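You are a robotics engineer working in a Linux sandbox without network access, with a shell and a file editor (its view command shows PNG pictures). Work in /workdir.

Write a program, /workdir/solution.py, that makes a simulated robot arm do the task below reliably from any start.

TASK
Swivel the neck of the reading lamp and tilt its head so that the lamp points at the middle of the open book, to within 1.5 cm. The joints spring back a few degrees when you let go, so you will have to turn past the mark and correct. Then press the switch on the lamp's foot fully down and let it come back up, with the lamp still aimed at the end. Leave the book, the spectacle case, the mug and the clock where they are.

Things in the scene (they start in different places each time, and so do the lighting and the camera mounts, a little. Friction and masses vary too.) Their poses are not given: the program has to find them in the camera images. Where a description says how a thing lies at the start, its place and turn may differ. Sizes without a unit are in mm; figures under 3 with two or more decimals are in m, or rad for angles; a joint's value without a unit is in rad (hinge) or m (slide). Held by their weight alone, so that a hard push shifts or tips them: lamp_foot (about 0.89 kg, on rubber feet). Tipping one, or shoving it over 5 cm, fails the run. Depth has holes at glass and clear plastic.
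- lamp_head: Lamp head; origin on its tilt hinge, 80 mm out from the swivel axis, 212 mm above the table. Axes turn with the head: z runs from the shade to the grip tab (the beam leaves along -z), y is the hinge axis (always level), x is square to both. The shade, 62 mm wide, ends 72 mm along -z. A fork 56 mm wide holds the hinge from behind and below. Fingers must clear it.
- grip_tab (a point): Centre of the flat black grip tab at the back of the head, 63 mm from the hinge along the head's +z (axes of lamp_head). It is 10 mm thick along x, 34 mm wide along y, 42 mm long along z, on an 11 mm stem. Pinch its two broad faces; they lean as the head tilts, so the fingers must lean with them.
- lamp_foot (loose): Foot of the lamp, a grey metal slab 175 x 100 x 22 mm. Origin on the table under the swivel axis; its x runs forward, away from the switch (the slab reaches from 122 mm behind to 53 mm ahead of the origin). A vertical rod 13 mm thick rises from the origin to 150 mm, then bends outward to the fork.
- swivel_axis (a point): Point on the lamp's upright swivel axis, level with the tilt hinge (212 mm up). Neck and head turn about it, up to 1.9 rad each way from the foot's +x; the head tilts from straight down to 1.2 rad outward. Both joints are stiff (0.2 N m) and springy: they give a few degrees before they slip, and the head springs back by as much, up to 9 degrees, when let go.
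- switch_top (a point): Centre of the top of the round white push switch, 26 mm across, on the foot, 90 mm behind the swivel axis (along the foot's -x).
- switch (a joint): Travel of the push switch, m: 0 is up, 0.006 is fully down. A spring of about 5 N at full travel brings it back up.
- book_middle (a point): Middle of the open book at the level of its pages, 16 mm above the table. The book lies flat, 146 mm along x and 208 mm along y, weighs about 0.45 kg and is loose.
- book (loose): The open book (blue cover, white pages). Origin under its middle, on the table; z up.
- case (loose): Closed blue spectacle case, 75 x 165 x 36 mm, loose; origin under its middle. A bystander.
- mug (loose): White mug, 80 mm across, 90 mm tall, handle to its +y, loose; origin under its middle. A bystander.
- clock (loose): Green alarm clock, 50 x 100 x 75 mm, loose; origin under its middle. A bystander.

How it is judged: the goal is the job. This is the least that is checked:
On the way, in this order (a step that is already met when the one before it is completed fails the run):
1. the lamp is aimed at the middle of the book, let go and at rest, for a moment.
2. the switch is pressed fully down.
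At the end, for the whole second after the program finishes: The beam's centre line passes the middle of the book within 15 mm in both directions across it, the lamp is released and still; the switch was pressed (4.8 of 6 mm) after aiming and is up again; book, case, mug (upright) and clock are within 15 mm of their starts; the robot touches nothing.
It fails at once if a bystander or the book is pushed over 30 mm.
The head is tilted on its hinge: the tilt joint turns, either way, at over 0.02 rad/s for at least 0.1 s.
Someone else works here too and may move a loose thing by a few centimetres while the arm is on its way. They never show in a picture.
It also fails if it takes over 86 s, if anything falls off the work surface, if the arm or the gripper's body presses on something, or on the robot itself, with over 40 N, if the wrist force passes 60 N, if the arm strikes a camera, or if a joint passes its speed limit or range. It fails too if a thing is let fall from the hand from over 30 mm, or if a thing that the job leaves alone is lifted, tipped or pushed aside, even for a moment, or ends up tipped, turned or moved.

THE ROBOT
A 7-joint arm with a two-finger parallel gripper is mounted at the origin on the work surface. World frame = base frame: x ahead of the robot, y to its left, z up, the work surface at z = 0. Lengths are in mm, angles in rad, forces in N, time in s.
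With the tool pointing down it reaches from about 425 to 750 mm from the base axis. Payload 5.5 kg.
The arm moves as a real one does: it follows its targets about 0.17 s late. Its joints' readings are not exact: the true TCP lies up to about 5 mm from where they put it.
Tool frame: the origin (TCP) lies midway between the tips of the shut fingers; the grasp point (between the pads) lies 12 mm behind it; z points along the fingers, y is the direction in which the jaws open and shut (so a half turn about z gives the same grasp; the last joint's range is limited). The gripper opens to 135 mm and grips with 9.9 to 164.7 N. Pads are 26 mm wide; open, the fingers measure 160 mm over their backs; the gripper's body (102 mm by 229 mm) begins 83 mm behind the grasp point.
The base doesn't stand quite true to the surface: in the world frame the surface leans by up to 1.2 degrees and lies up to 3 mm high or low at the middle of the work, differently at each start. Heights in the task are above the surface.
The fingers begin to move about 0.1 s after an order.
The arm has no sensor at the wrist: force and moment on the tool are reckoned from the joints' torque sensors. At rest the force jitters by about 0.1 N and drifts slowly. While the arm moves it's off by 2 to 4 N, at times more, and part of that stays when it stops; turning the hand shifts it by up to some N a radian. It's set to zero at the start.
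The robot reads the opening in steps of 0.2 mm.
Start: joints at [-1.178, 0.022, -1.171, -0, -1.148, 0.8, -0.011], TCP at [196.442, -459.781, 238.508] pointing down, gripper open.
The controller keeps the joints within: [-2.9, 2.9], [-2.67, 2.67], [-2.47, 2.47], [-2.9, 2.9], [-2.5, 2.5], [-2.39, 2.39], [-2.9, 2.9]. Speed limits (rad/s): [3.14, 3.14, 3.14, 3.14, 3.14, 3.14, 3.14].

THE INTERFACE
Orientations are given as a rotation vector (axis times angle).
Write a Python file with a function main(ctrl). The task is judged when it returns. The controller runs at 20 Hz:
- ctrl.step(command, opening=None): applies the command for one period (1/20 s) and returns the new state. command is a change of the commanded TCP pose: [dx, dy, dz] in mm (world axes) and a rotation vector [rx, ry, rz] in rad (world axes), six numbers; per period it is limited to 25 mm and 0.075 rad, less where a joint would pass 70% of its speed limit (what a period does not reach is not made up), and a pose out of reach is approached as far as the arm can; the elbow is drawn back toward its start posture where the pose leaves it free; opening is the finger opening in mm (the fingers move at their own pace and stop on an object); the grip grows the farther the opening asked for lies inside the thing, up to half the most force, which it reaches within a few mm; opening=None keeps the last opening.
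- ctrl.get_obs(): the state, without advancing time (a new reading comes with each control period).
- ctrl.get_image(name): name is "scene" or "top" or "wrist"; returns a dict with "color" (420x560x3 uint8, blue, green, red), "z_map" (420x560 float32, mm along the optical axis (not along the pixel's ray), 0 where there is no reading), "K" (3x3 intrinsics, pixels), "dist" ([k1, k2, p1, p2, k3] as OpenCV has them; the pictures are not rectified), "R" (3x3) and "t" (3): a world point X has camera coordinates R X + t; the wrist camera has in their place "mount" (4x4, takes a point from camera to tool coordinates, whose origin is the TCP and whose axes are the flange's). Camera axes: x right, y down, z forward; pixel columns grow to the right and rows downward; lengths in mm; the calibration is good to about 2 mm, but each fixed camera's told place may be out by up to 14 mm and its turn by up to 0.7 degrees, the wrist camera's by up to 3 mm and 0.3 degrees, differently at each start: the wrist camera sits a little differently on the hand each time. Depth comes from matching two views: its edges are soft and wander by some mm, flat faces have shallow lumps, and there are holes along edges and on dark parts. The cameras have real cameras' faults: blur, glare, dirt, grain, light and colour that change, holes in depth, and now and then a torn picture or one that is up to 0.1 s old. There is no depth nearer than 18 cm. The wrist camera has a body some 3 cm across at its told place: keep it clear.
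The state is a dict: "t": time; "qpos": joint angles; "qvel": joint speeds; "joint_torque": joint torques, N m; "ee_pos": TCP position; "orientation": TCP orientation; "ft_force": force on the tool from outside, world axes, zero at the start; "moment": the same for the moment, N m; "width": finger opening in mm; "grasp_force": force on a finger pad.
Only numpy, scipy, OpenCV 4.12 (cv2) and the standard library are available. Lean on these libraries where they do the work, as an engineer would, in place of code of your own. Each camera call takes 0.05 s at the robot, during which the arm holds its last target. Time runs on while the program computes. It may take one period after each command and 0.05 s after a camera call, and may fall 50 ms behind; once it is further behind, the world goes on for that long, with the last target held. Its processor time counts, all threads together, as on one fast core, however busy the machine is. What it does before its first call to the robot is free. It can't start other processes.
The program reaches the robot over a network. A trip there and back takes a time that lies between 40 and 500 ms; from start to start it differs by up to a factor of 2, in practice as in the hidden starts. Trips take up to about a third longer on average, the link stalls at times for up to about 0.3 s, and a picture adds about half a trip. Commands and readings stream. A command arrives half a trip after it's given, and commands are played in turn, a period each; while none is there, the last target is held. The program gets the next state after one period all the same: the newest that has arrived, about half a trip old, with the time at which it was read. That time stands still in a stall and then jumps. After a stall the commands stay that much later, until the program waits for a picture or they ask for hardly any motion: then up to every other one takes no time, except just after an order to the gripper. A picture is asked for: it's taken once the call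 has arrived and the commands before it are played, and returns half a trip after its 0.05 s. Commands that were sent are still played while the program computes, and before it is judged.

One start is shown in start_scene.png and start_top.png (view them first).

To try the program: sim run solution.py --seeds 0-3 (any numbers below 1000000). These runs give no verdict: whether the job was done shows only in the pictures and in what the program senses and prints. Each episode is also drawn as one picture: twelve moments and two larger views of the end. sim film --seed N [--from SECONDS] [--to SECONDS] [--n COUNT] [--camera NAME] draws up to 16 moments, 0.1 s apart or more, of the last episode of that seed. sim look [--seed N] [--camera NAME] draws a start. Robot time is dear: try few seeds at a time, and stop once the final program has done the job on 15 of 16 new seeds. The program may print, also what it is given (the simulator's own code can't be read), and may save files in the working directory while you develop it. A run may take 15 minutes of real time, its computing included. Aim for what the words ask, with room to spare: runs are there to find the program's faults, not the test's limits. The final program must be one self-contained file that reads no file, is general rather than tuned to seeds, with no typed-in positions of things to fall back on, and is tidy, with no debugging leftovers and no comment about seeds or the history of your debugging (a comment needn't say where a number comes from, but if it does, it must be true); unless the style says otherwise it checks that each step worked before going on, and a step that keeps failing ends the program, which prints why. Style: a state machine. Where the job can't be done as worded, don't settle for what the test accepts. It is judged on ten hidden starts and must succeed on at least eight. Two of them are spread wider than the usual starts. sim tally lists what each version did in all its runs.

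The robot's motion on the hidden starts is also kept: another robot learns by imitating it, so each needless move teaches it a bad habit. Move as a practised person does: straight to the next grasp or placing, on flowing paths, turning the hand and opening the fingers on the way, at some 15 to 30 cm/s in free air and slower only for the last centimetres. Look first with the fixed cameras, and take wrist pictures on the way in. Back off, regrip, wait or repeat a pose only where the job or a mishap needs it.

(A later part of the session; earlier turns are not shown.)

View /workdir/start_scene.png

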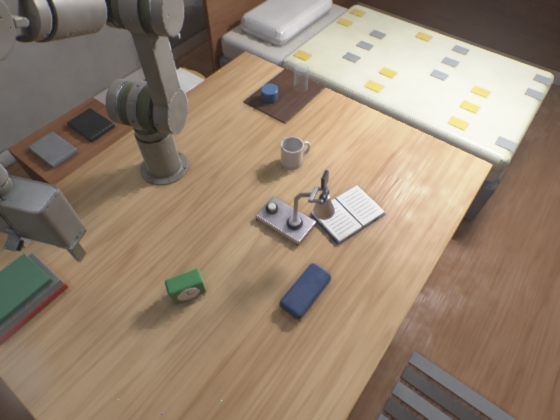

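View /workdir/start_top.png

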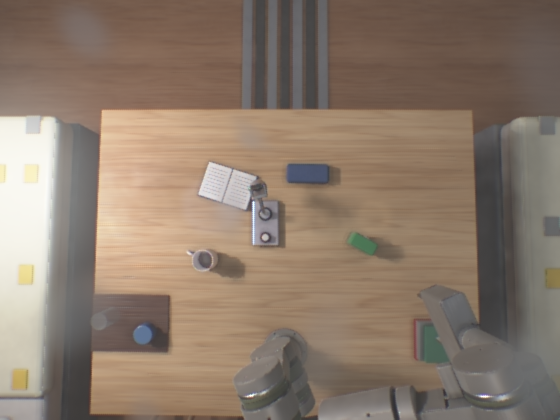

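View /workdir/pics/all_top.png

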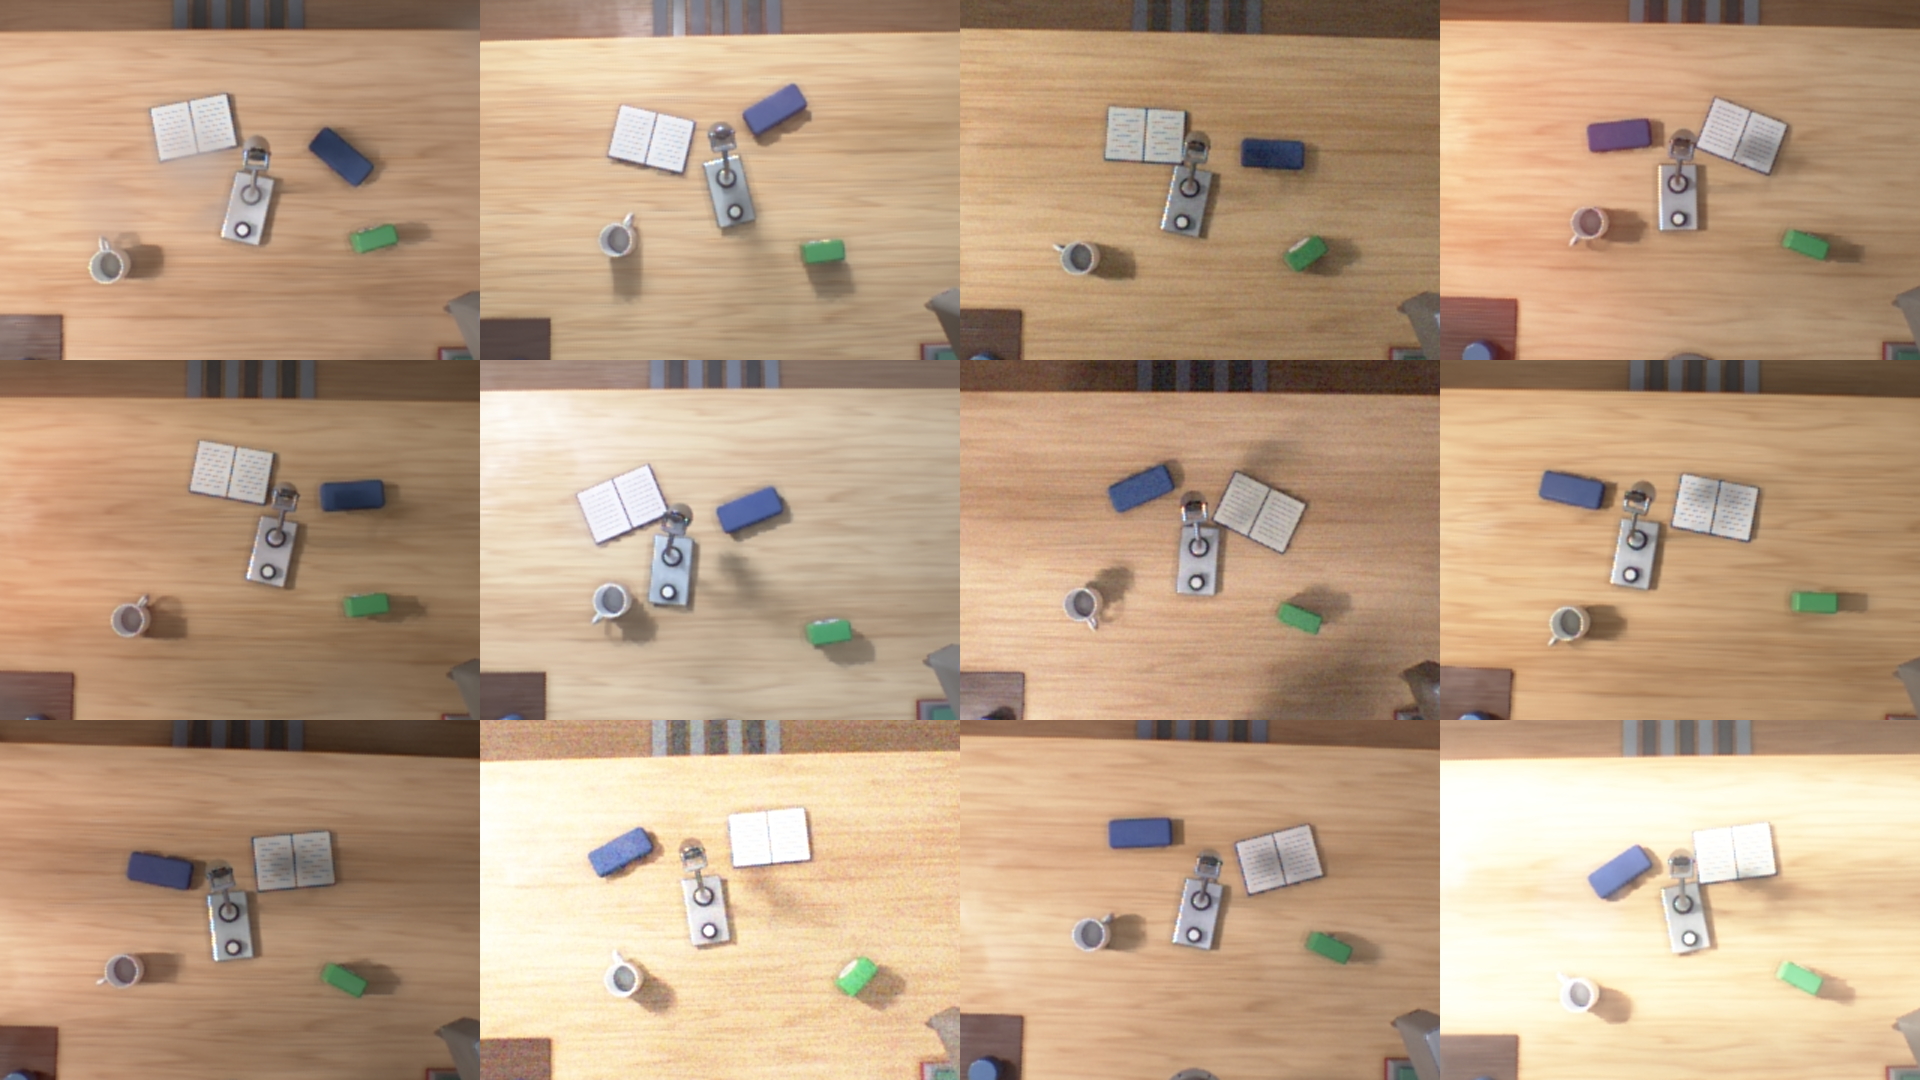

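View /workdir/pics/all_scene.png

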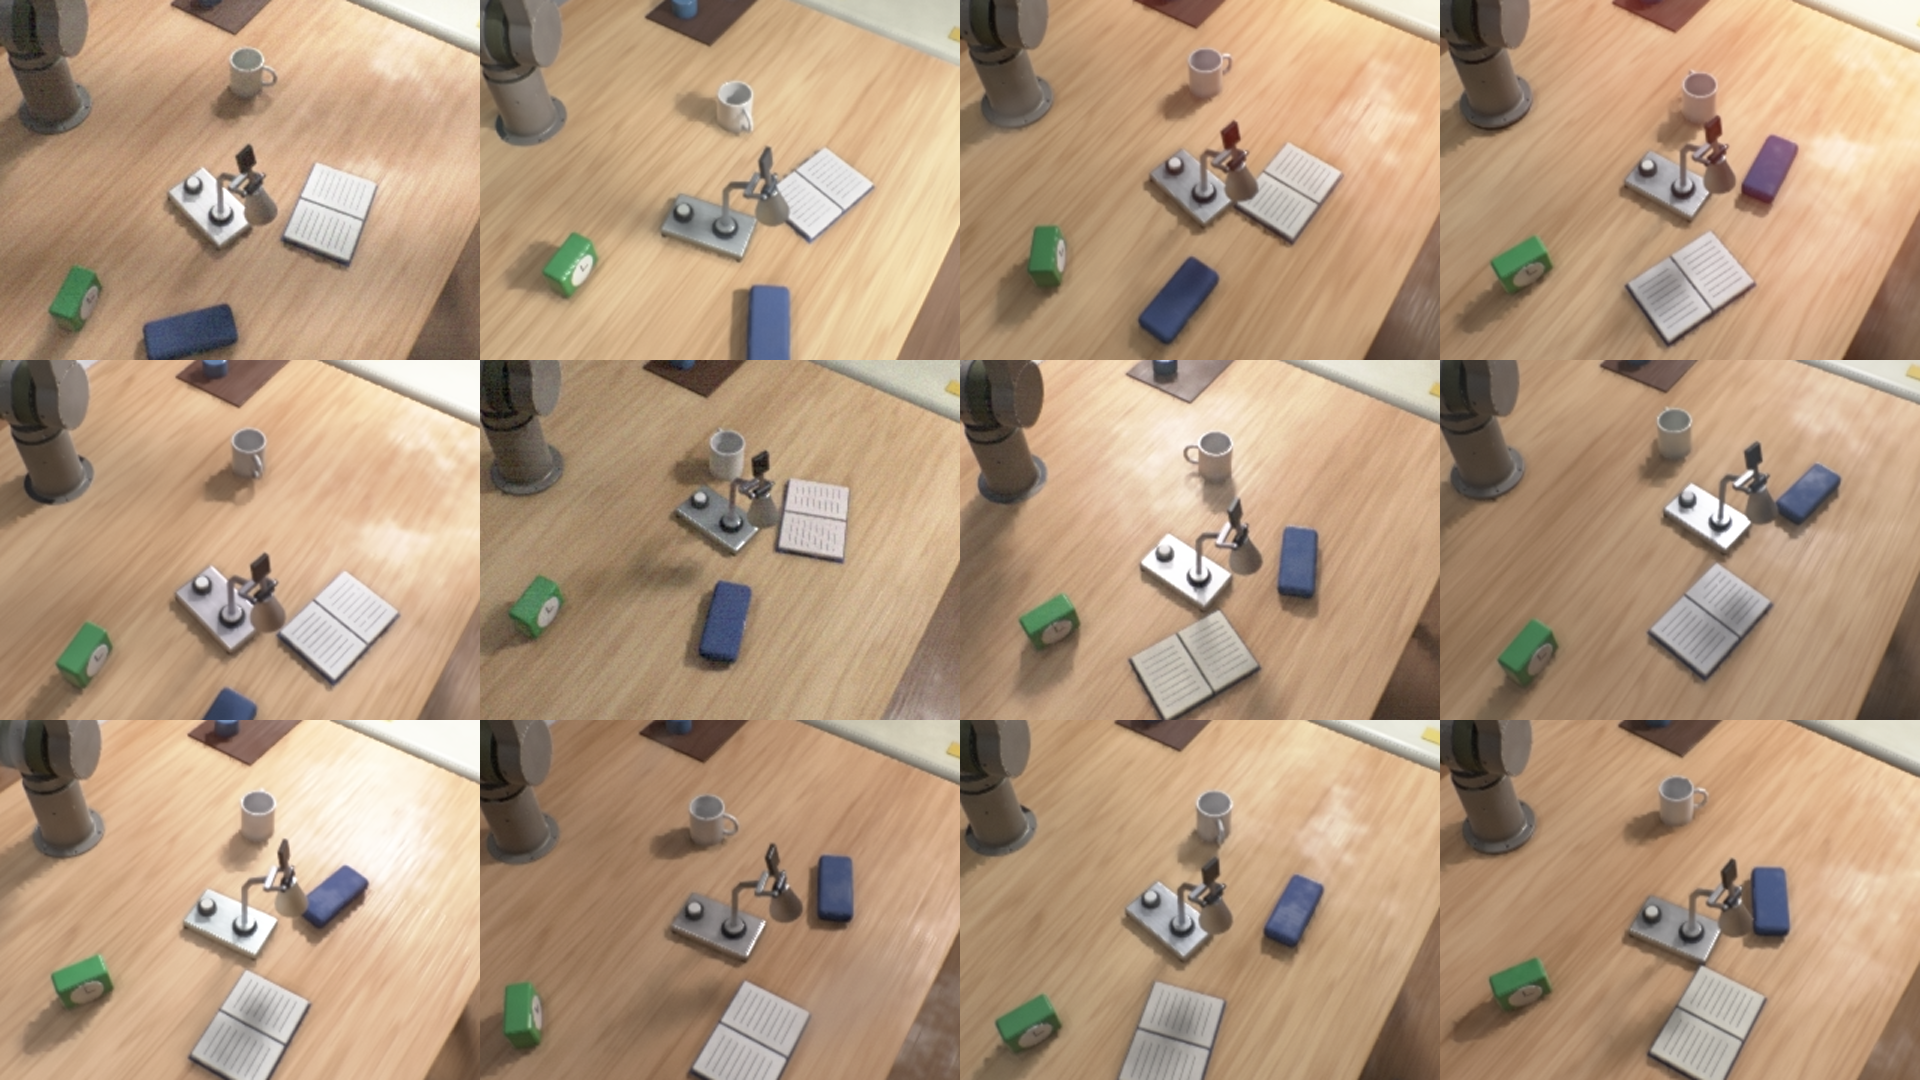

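```bash
cd /workdir; cat > dev/u.py <<'E'
import numpy as np, cv2, pickle
from scipy.spatial.transform import Rotation as Rot
np.set_printoptions(precision=3,suppress=True,linewidth=160)
def load(n): return pickle.load(open(f'/workdir/data/{n}.pkl','rb'))
def cloud(im,R=None,t=None):
    if R is None: R,t=im['R'],im['t']
    v,u=np.mgrid[:420,:560]
    p=cv2.undistortPoints(np.stack([u,v],-1).reshape(-1,1,2).astype(np.float32),im['K'],im['dist']).reshape(420,560,2)
    z=im['z_map']
    P=np.dstack([p*z[...,None],z])
    return (P-t)@R
def hcol(h,valid,lo,hi):
    c=cv2.applyColorMap(np.clip((h-lo)/(hi-lo)*255,0,255).astype(np.uint8),cv2.COLORMAP_TURBO); c[~valid]=0; return c
E
cat > dev/v1.py <<'E'
from u import *
rows=[]
for s in (0,3,11):
    d=load(f'f{s}'); r=[]
    for cam in('top','scene'):
        im=d[cam];P=cloud(im)
        for lo,hi in((-20,50),(0,300)):
            r.append(cv2.resize(hcol(P[...,2],im['z_map']>0,lo,hi)[130:310,170:410],None,fx=2,fy=2,interpolation=cv2.INTER_NEAREST))
    rows.append(np.hstack(r))
cv2.imwrite('../pics/a.png',np.vstack(rows))
E
cd dev; python3 v1.py
```

View /workdir/pics/a.png

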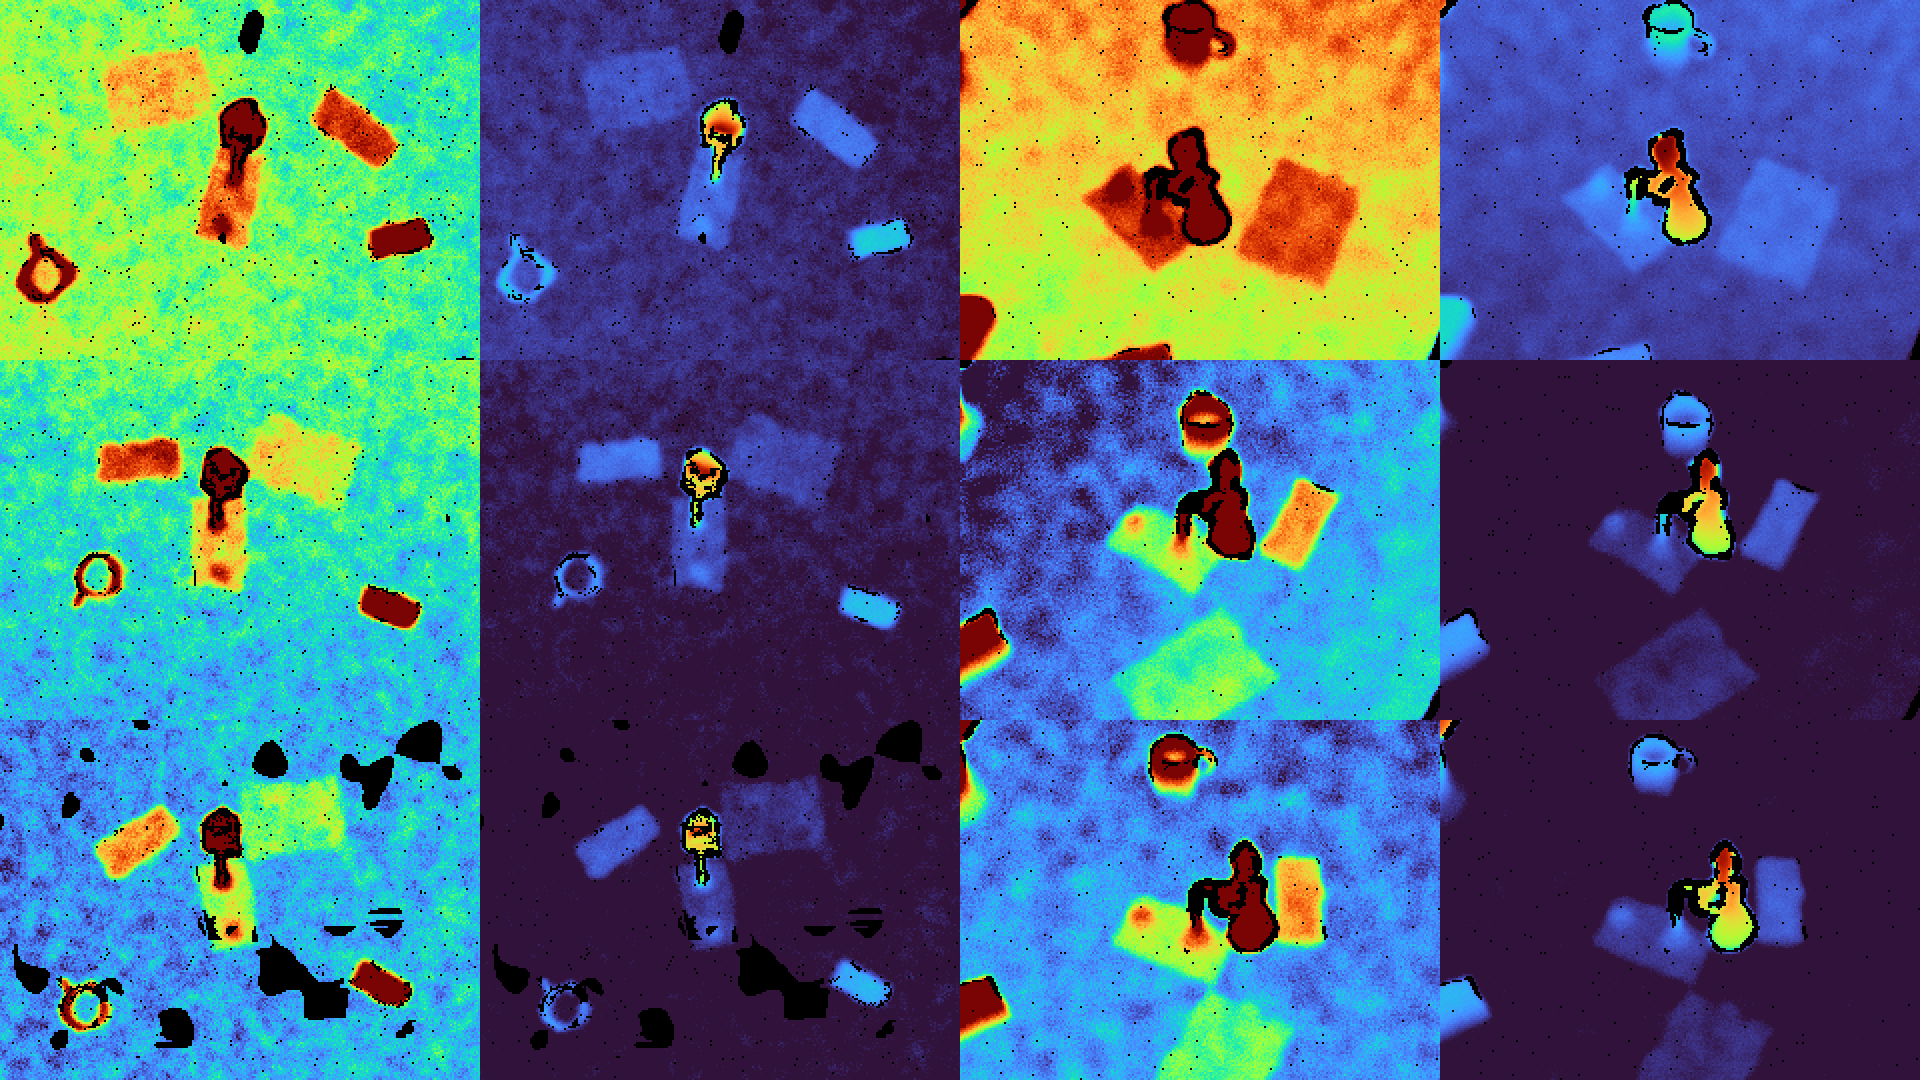

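```bash
cd /workdir; cat > dev/cap1.py <<'E'
import numpy as np, pickle, cv2
from scipy.spatial.transform import Rotation as Rot
def cloud(im):
    v,u=np.mgrid[:420,:560]
    p=cv2.undistortPoints(np.stack([u,v],-1).reshape(-1,1,2).astype(np.float32),im['K'],im['dist']).reshape(420,560,2)
    z=im['z_map']
    return ((np.dstack([p*z[...,None],z])-im['t'])@im['R'])[z>0]
def main(ctrl):
    top=ctrl.get_image('top'); P=cloud(top)
    H=P[(P[:,2]>150)&(P[:,2]<330)&(P[:,0]>420)&(abs(P[:,1])<300)]
    c=np.median(H,0); c[2]=200; print(c)
    o=ctrl.get_obs(); st=[o['ee_pos'].copy(),Rot.from_rotvec(o['orientation'])]
    M=ctrl.get_image('wrist')['mount']
    out=[]
    def go(p,R,op=None):
        dp=p-st[0]; dr=(R*st[1].inv()).as_rotvec()
        n=int(max(np.linalg.norm(dp)/10,np.linalg.norm(dr)/0.035,8))
        s=np.diff((1-np.cos(np.linspace(0,np.pi,n+1)))/2)
        for k in s: ctrl.step(np.r_[dp*k,dr*k],op)
        for k in range(10): o=ctrl.step(np.zeros(6))
        st[:]=p,R
        im=ctrl.get_image('wrist'); im['obs']=o=ctrl.get_obs(); out.append(im)
        print(np.round(o['ee_pos']-p,2),np.round((Rot.from_rotvec(o['orientation'])*R.inv()).as_rotvec(),4),np.round(o['qpos'],2),np.round(o['ft_force'],1),np.round(o['moment'],2))
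    def tool(yaw,lean_dir,lean):
        R=Rot.from_euler('z',yaw,degrees=True)*Rot.from_euler('x',np.pi)
        a=np.radians(lean_dir)
        return Rot.from_rotvec(np.radians(lean)*np.array([np.sin(a),-np.cos(a),0]))*R
    def view(t,R,d,op=None): go(t-R.apply([0,0,d]),R,op)
    go(st[0]+[60,60,160],st[1])
    view(c,tool(90,0,12),190,135)
    view(c,tool(90,0,12),130,50)
    view(c,tool(90,-90,25),150,135)
    view(c-[30,0,0],tool(90,-90,55),140)
    view(c,tool(135,0,20),170)
    view(c-[40,0,0],tool(180,0,30),150)
    view(c-[90,0,0],tool(180,0,0),140)
    view(c,tool(270,0,12),150,0)
    view(c,tool(270,0,35),130,50)
    view(c-[30,0,0],tool(270,90,55),140,135)
    view(c,tool(300,120,25),160,135)
    pickle.dump(out,open('/workdir/data/mv.pkl','wb'))
E
sim run dev/cap1.py --seeds 0; mv data/mv.pkl data/mv0.pkl; cd dev; cat > v2.py <<'E'
from u import *
ims=[i['color'] for i in load('mv0')]+[load('f0')['wrist']['color']]
cv2.imwrite('../pics/a.png',np.vstack([np.hstack(ims[i:i+3]) for i in (0,3,6,9)]))
E
python3 v2.py
```

View /workdir/pics/a.png

```text
seed 0: ran (24.24 s)
  peaks (forces smoothed over 0.04 s; joint_speed as a share of its limit): {'wrist_N': 2.51, 'joint_speed': 0.55}
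  printed:
    [588.52007662 -36.45816241 200.        ]
    [-0.02 -0.3   0.62] [-0.0013 -0.0005 -0.0001] [-1.01  0.09 -0.77  0.   -1.13  1.15  0.15] [-0.6  0.6 -1.9] [ 0.12  0.02 -0.03]
    [-0.17 -0.27  0.47] [-0.001   0.0006 -0.0003] [-0.1   0.01 -0.91  0.02 -1.09  0.93  1.49] [-0.6 -0.7 -0.3] [-0.12  0.48  0.02]
    [ 0.56 -0.39  0.86] [-0.0014 -0.0008 -0.0004] [-0.09 -0.02 -1.06  0.02 -1.09  0.8   1.49] [ 2.2 -0.3  0.8] [-0.04 -0.02 -0.01]
    [ 0.07 -0.68  0.7 ] [-0.0007 -0.0008 -0.0002] [ 0.4   0.42 -0.68 -0.49 -0.94  1.22  1.72] [ 0.3 -2.  -2.3] [ 0.57 -0.16  0.11]
    [ 0.53 -0.41  0.85] [-0.0001 -0.0011 -0.0002] [ 0.75  0.64 -0.83 -0.86 -0.96  1.27  1.97] [ 2.2 -2.3 -2.1] [ 1.49 -0.34  0.4 ]
    [-0.44 -0.46  0.28] [-0.0017  0.0001 -0.0006] [-0.12 -0.26 -1.23  0.04 -1.13  0.69  0.68] [-2.2  0.6 -2.5] [ 0.16  1.05 -0.04]
    [-0.05 -0.35  0.65] [-0.0001 -0.0008 -0.0001] [-0.21 -0.65 -1.61  0.1  -1.24  0.42 -0.17] [-2.6 -1.3 -0.9] [-0.17  1.38 -0.2 ]
    [-0.   -0.1   0.56] [ 0.0008 -0.0023  0.0006] [-0.09  0.09 -0.9   0.   -1.12  1.03 -0.09] [-6.8 -1.  -0.6] [-0.15  1.18 -0.29]
    [ 0.27 -0.61  0.7 ] [ 0.0008 -0.0002 -0.0001] [-0.1  -0.01 -1.01  0.02 -1.09  0.84 -1.66] [-4.5 -8.3 -1.5] [-1.32  1.2  -0.74]
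    [ 0.44 -0.45  0.82] [ 0.0009 -0.0007  0.0006] [-0.21 -0.68 -1.73  0.12 -1.21  0.28 -1.75] [-2.  -8.5 -0.5] [-1.    1.32 -1.16]
    [ 0.21 -1.28  1.11] [ 0.0003 -0.002  -0.0018] [-0.85  0.79 -0.59  0.88 -0.89  1.47 -1.96] [-3.  -4.3 -3.2] [-2.39  0.48  0.19]
    [ 0.53 -0.54 -1.68] [ 0.0025  0.0033 -0.0003] [-0.36  1.   -0.    0.43 -0.21  2.23 -2.17] [-1.5 -6.9 -1.2] [-1.88 -0.15  0.05]
seed 0 drawn, picture: /workdir/pics/film_13_0.png
1 run
```

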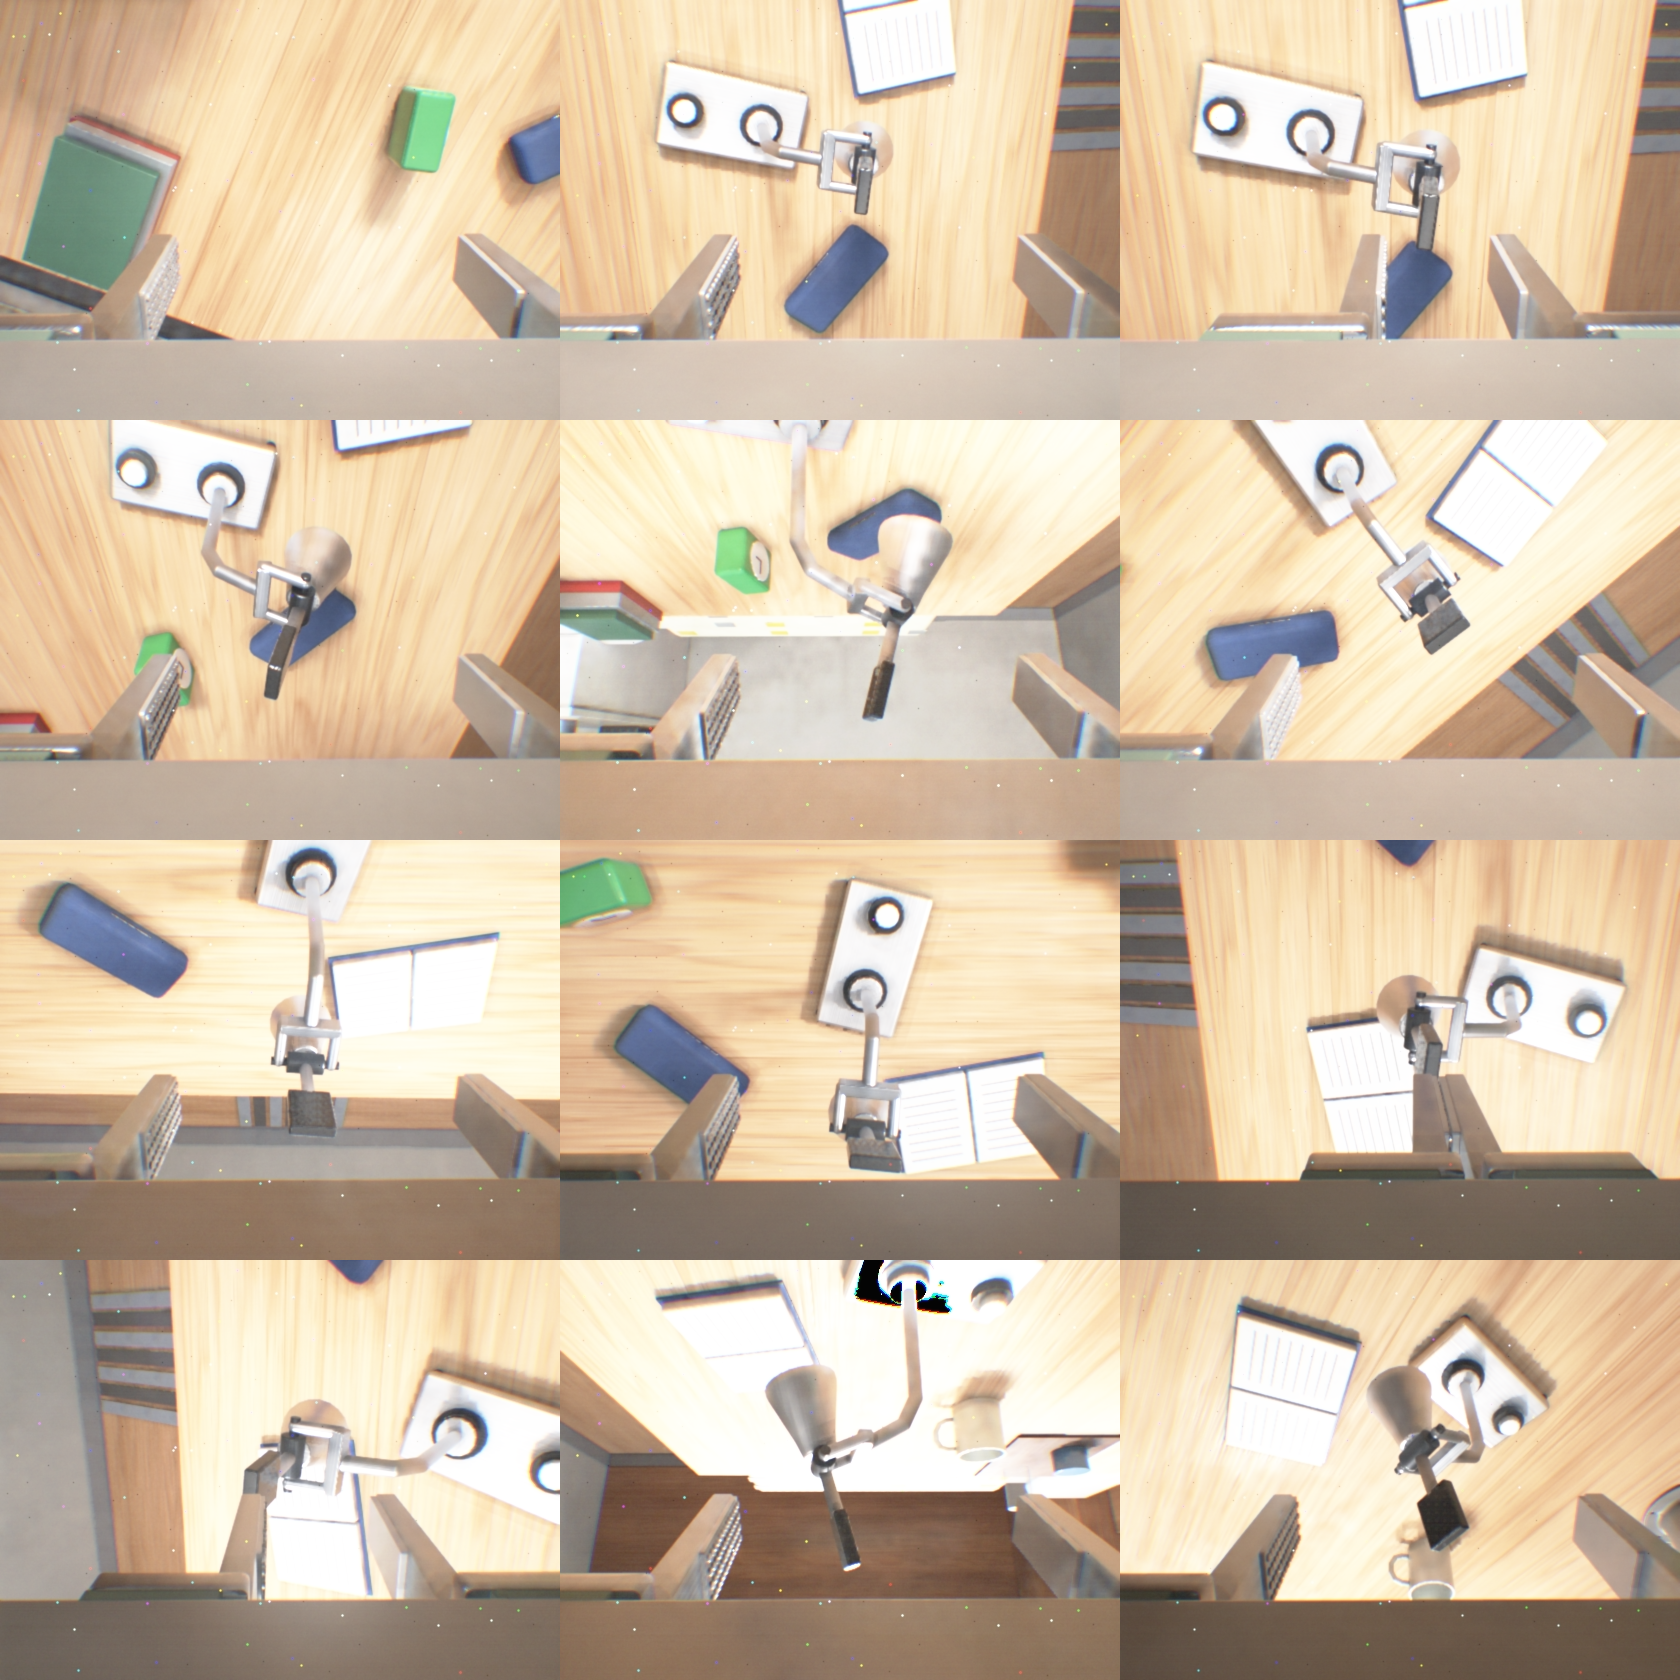

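```bash
cd /workdir/dev; cat >> u.py <<'E'
def wpose(im):
    o=im['obs'];T=np.eye(4);T[:3,:3]=Rot.from_rotvec(o['orientation']).as_matrix();T[:3,3]=o['ee_pos']
    C=np.linalg.inv(T@im['mount']); return C[:3,:3],C[:3,3]
E
cat > v2.py <<'E'
from u import *
d=load('mv0');rows=[]
for i,(x,y) in((2,(60,40)),(4,(150,60)),(9,(240,60))):
    im=d[i];P=cloud(im,*wpose(im))
    c=lambda a:cv2.resize(a[y:y+240,x:x+320],None,fx=3,fy=3,interpolation=cv2.INTER_CUBIC)
    rows.append(np.hstack([c(im['color']),c(hcol(P[...,2],im['z_map']>0,0,300))]))
cv2.imwrite('../pics/a.png',np.vstack(rows))
E
python3 v2.py
```

View /workdir/pics/a.png

View /workdir/pics/film_13_0.png

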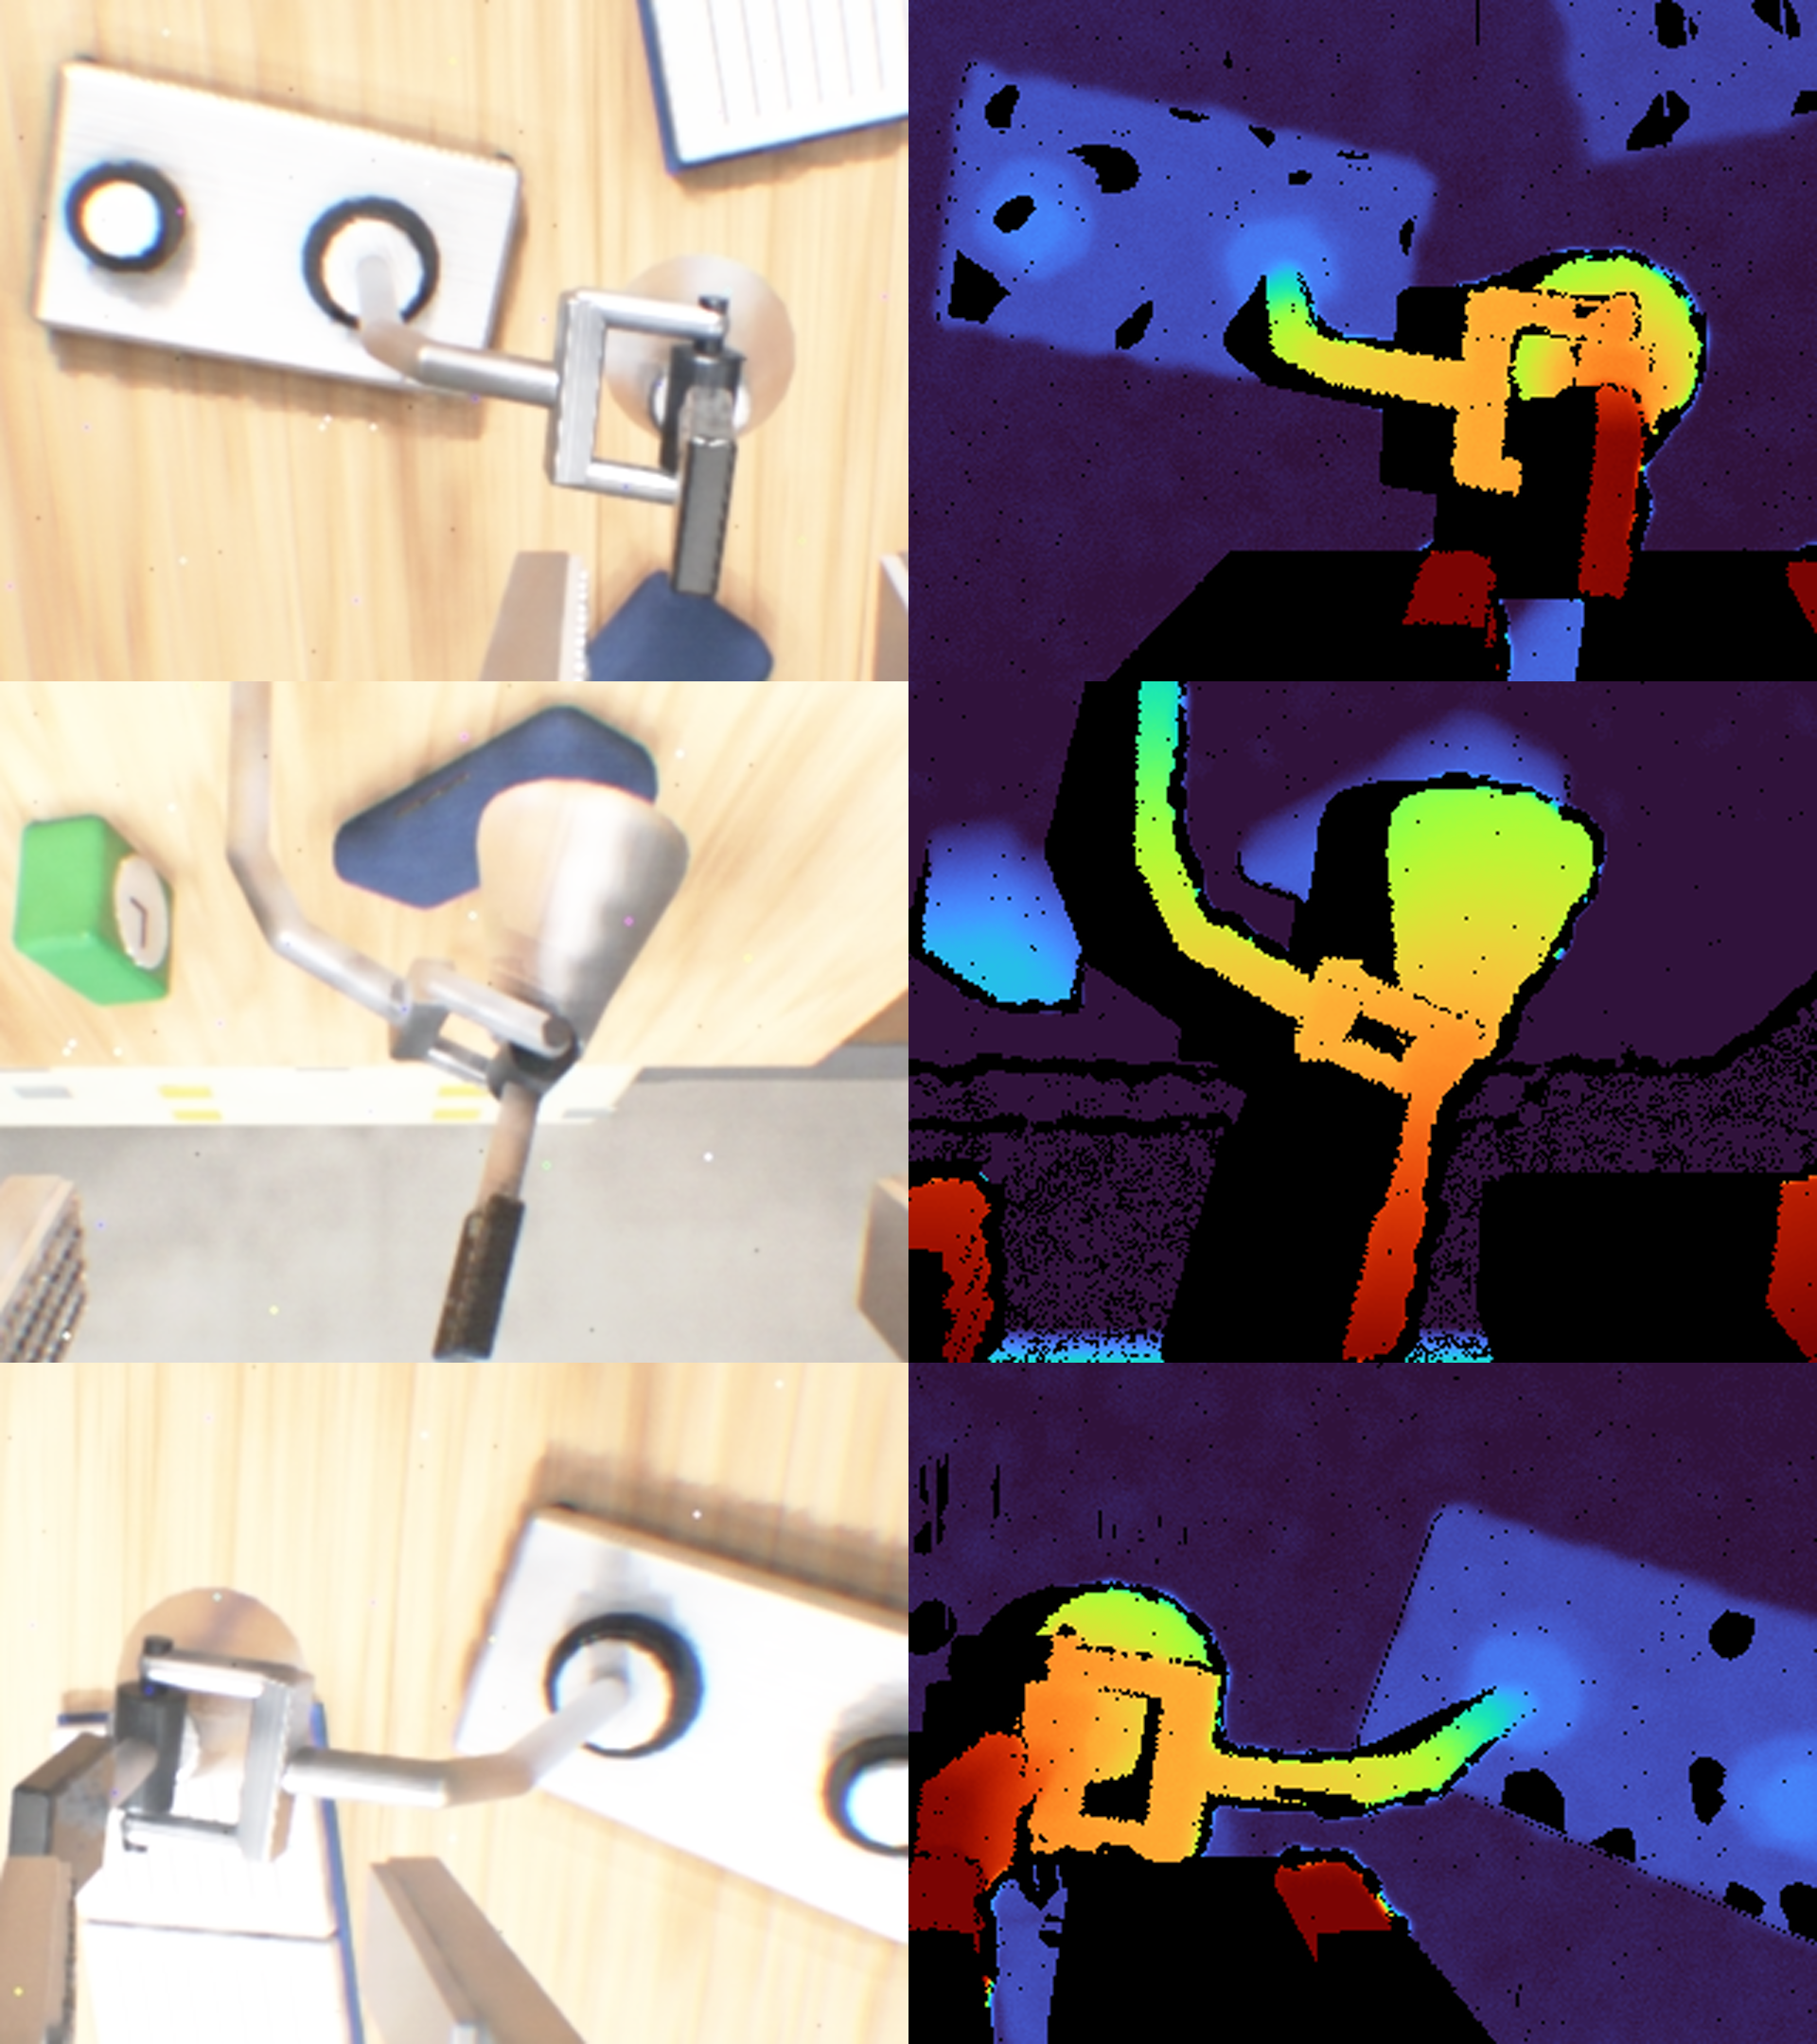

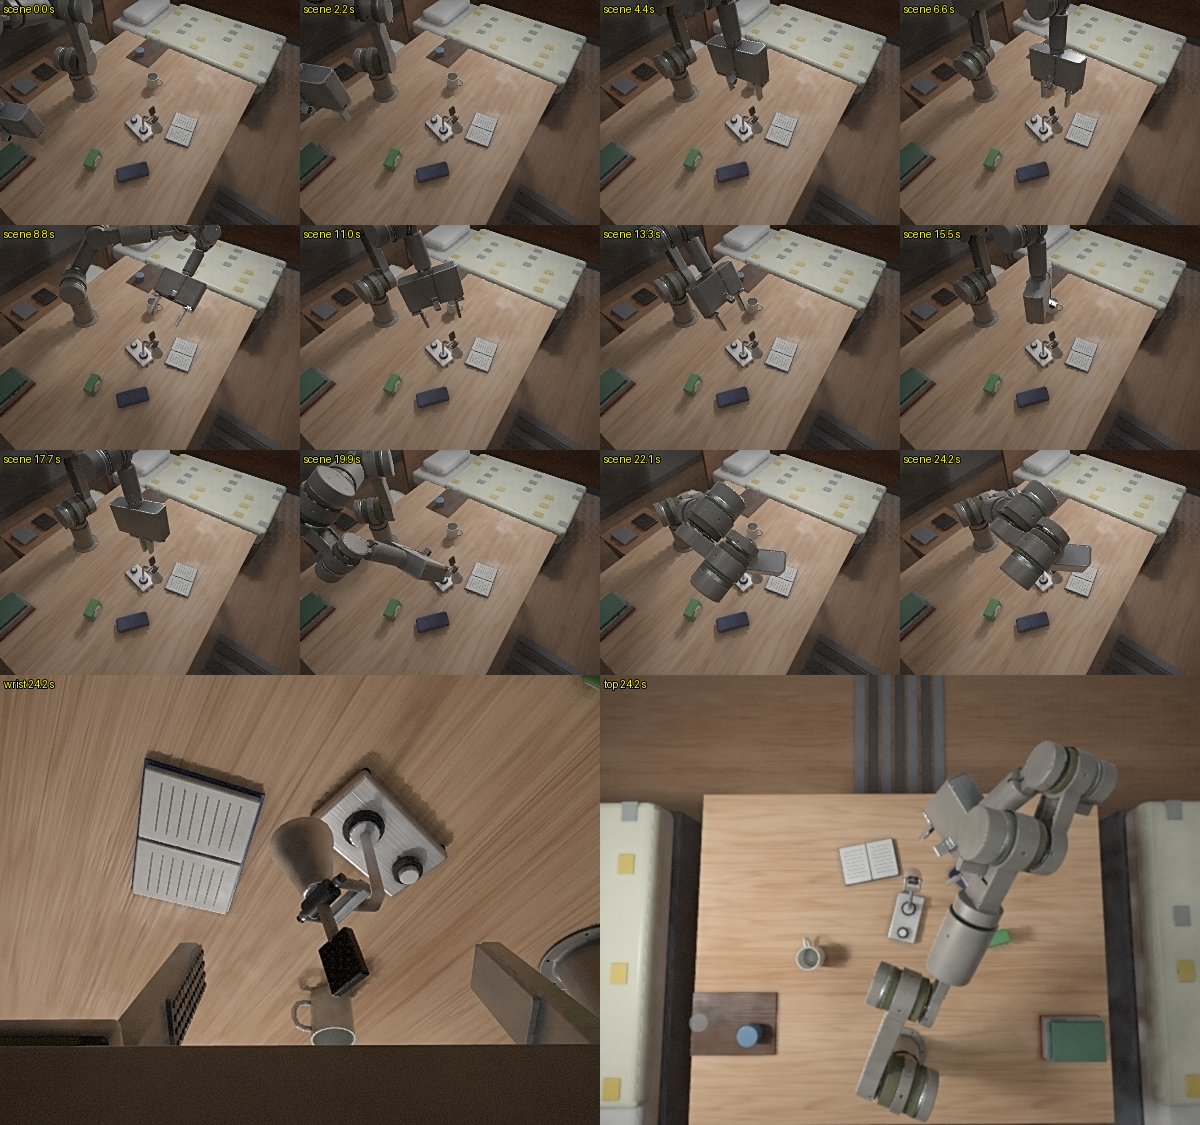

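```bash
cd /workdir/dev; cat > m1.py <<'E'
from u import *
from scipy.optimize import least_squares
d=load('mv0')[1:]
def plane(P):
    Q=P[abs(P[:,2])<25]
    for th in(10,5,3,3):
        c=np.linalg.lstsq(np.c_[Q[:,:2]-[550,0],np.ones(len(Q))],Q[:,2],rcond=None)[0]
        r=P[:,2]-np.c_[P[:,:2]-[550,0],np.ones(len(P))]@c; Q=P[abs(r)<th]
    return c,r[abs(r)<3].std()
pts=[]
for im in d:
    z=im['z_map'];P=cloud(im,*wpose(im))
    ok=(z>0);ok[335:]=0
    flat=(cv2.dilate(z,np.ones((3,3)))-cv2.erode(z,np.ones((3,3))))<12
    c,s=plane(P[ok&flat&(z<800)]); print(c*[57.3,57.3,1],s)
    o=im['obs'];T=(P-o['ee_pos'])@Rot.from_rotvec(o['orientation']).as_matrix()
    m=ok&flat&(T[...,2]>3)&(np.hypot(P[...,0]-540,P[...,1]+30)<130)&(P[...,2]>15)
    pts.append(P[m])
pickle.dump(pts,open('../data/pts.pkl','wb'))
a=np.radians(-9);Rz=Rot.from_euler('z',a).as_matrix()
img=np.zeros((1300,1900,3),np.uint8)
rng=np.random.default_rng(0)
for P in pts:
    Q=(P-[515,-25,0])@Rz;col=rng.integers(60,255,3)
    m=abs(Q[:,1])<5
    img[np.clip(1250-Q[m,2]*4,0,1299).astype(int),np.clip(480+Q[m,0]*4,0,1899).astype(int)]=col
    m=Q[:,2]>60
    img[np.clip(600-Q[m,1]*4,0,1299).astype(int),np.clip(1200+Q[m,0]*4,0,1899).astype(int)]=col
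img[1250::-40]|=40;img[:,::40]|=40
cv2.imwrite('../pics/a.png',img)
E
python3 m1.py
```

View /workdir/pics/a.png

```text
[-0.18   0.819  3.748] 1.1668256409592157
[-0.208  0.862  3.687] 1.0701865932175552
[-0.251  0.811  2.931] 1.1918193423259251
[-0.163  0.733  2.256] 1.2298379838440734
[0.005 0.865 5.171] 1.1837312202141204
[0.21  0.878 4.595] 1.2236050710328235
[0.12  0.704 3.627] 1.0853550588903274
[0.235 1.156 3.632] 1.102196182204719
[0.225 1.192 3.42 ] 1.141261988074916
[0.185 0.968 7.713] 1.235377224176688
[-0.054  1.094  4.546] 1.1933282369210803
```

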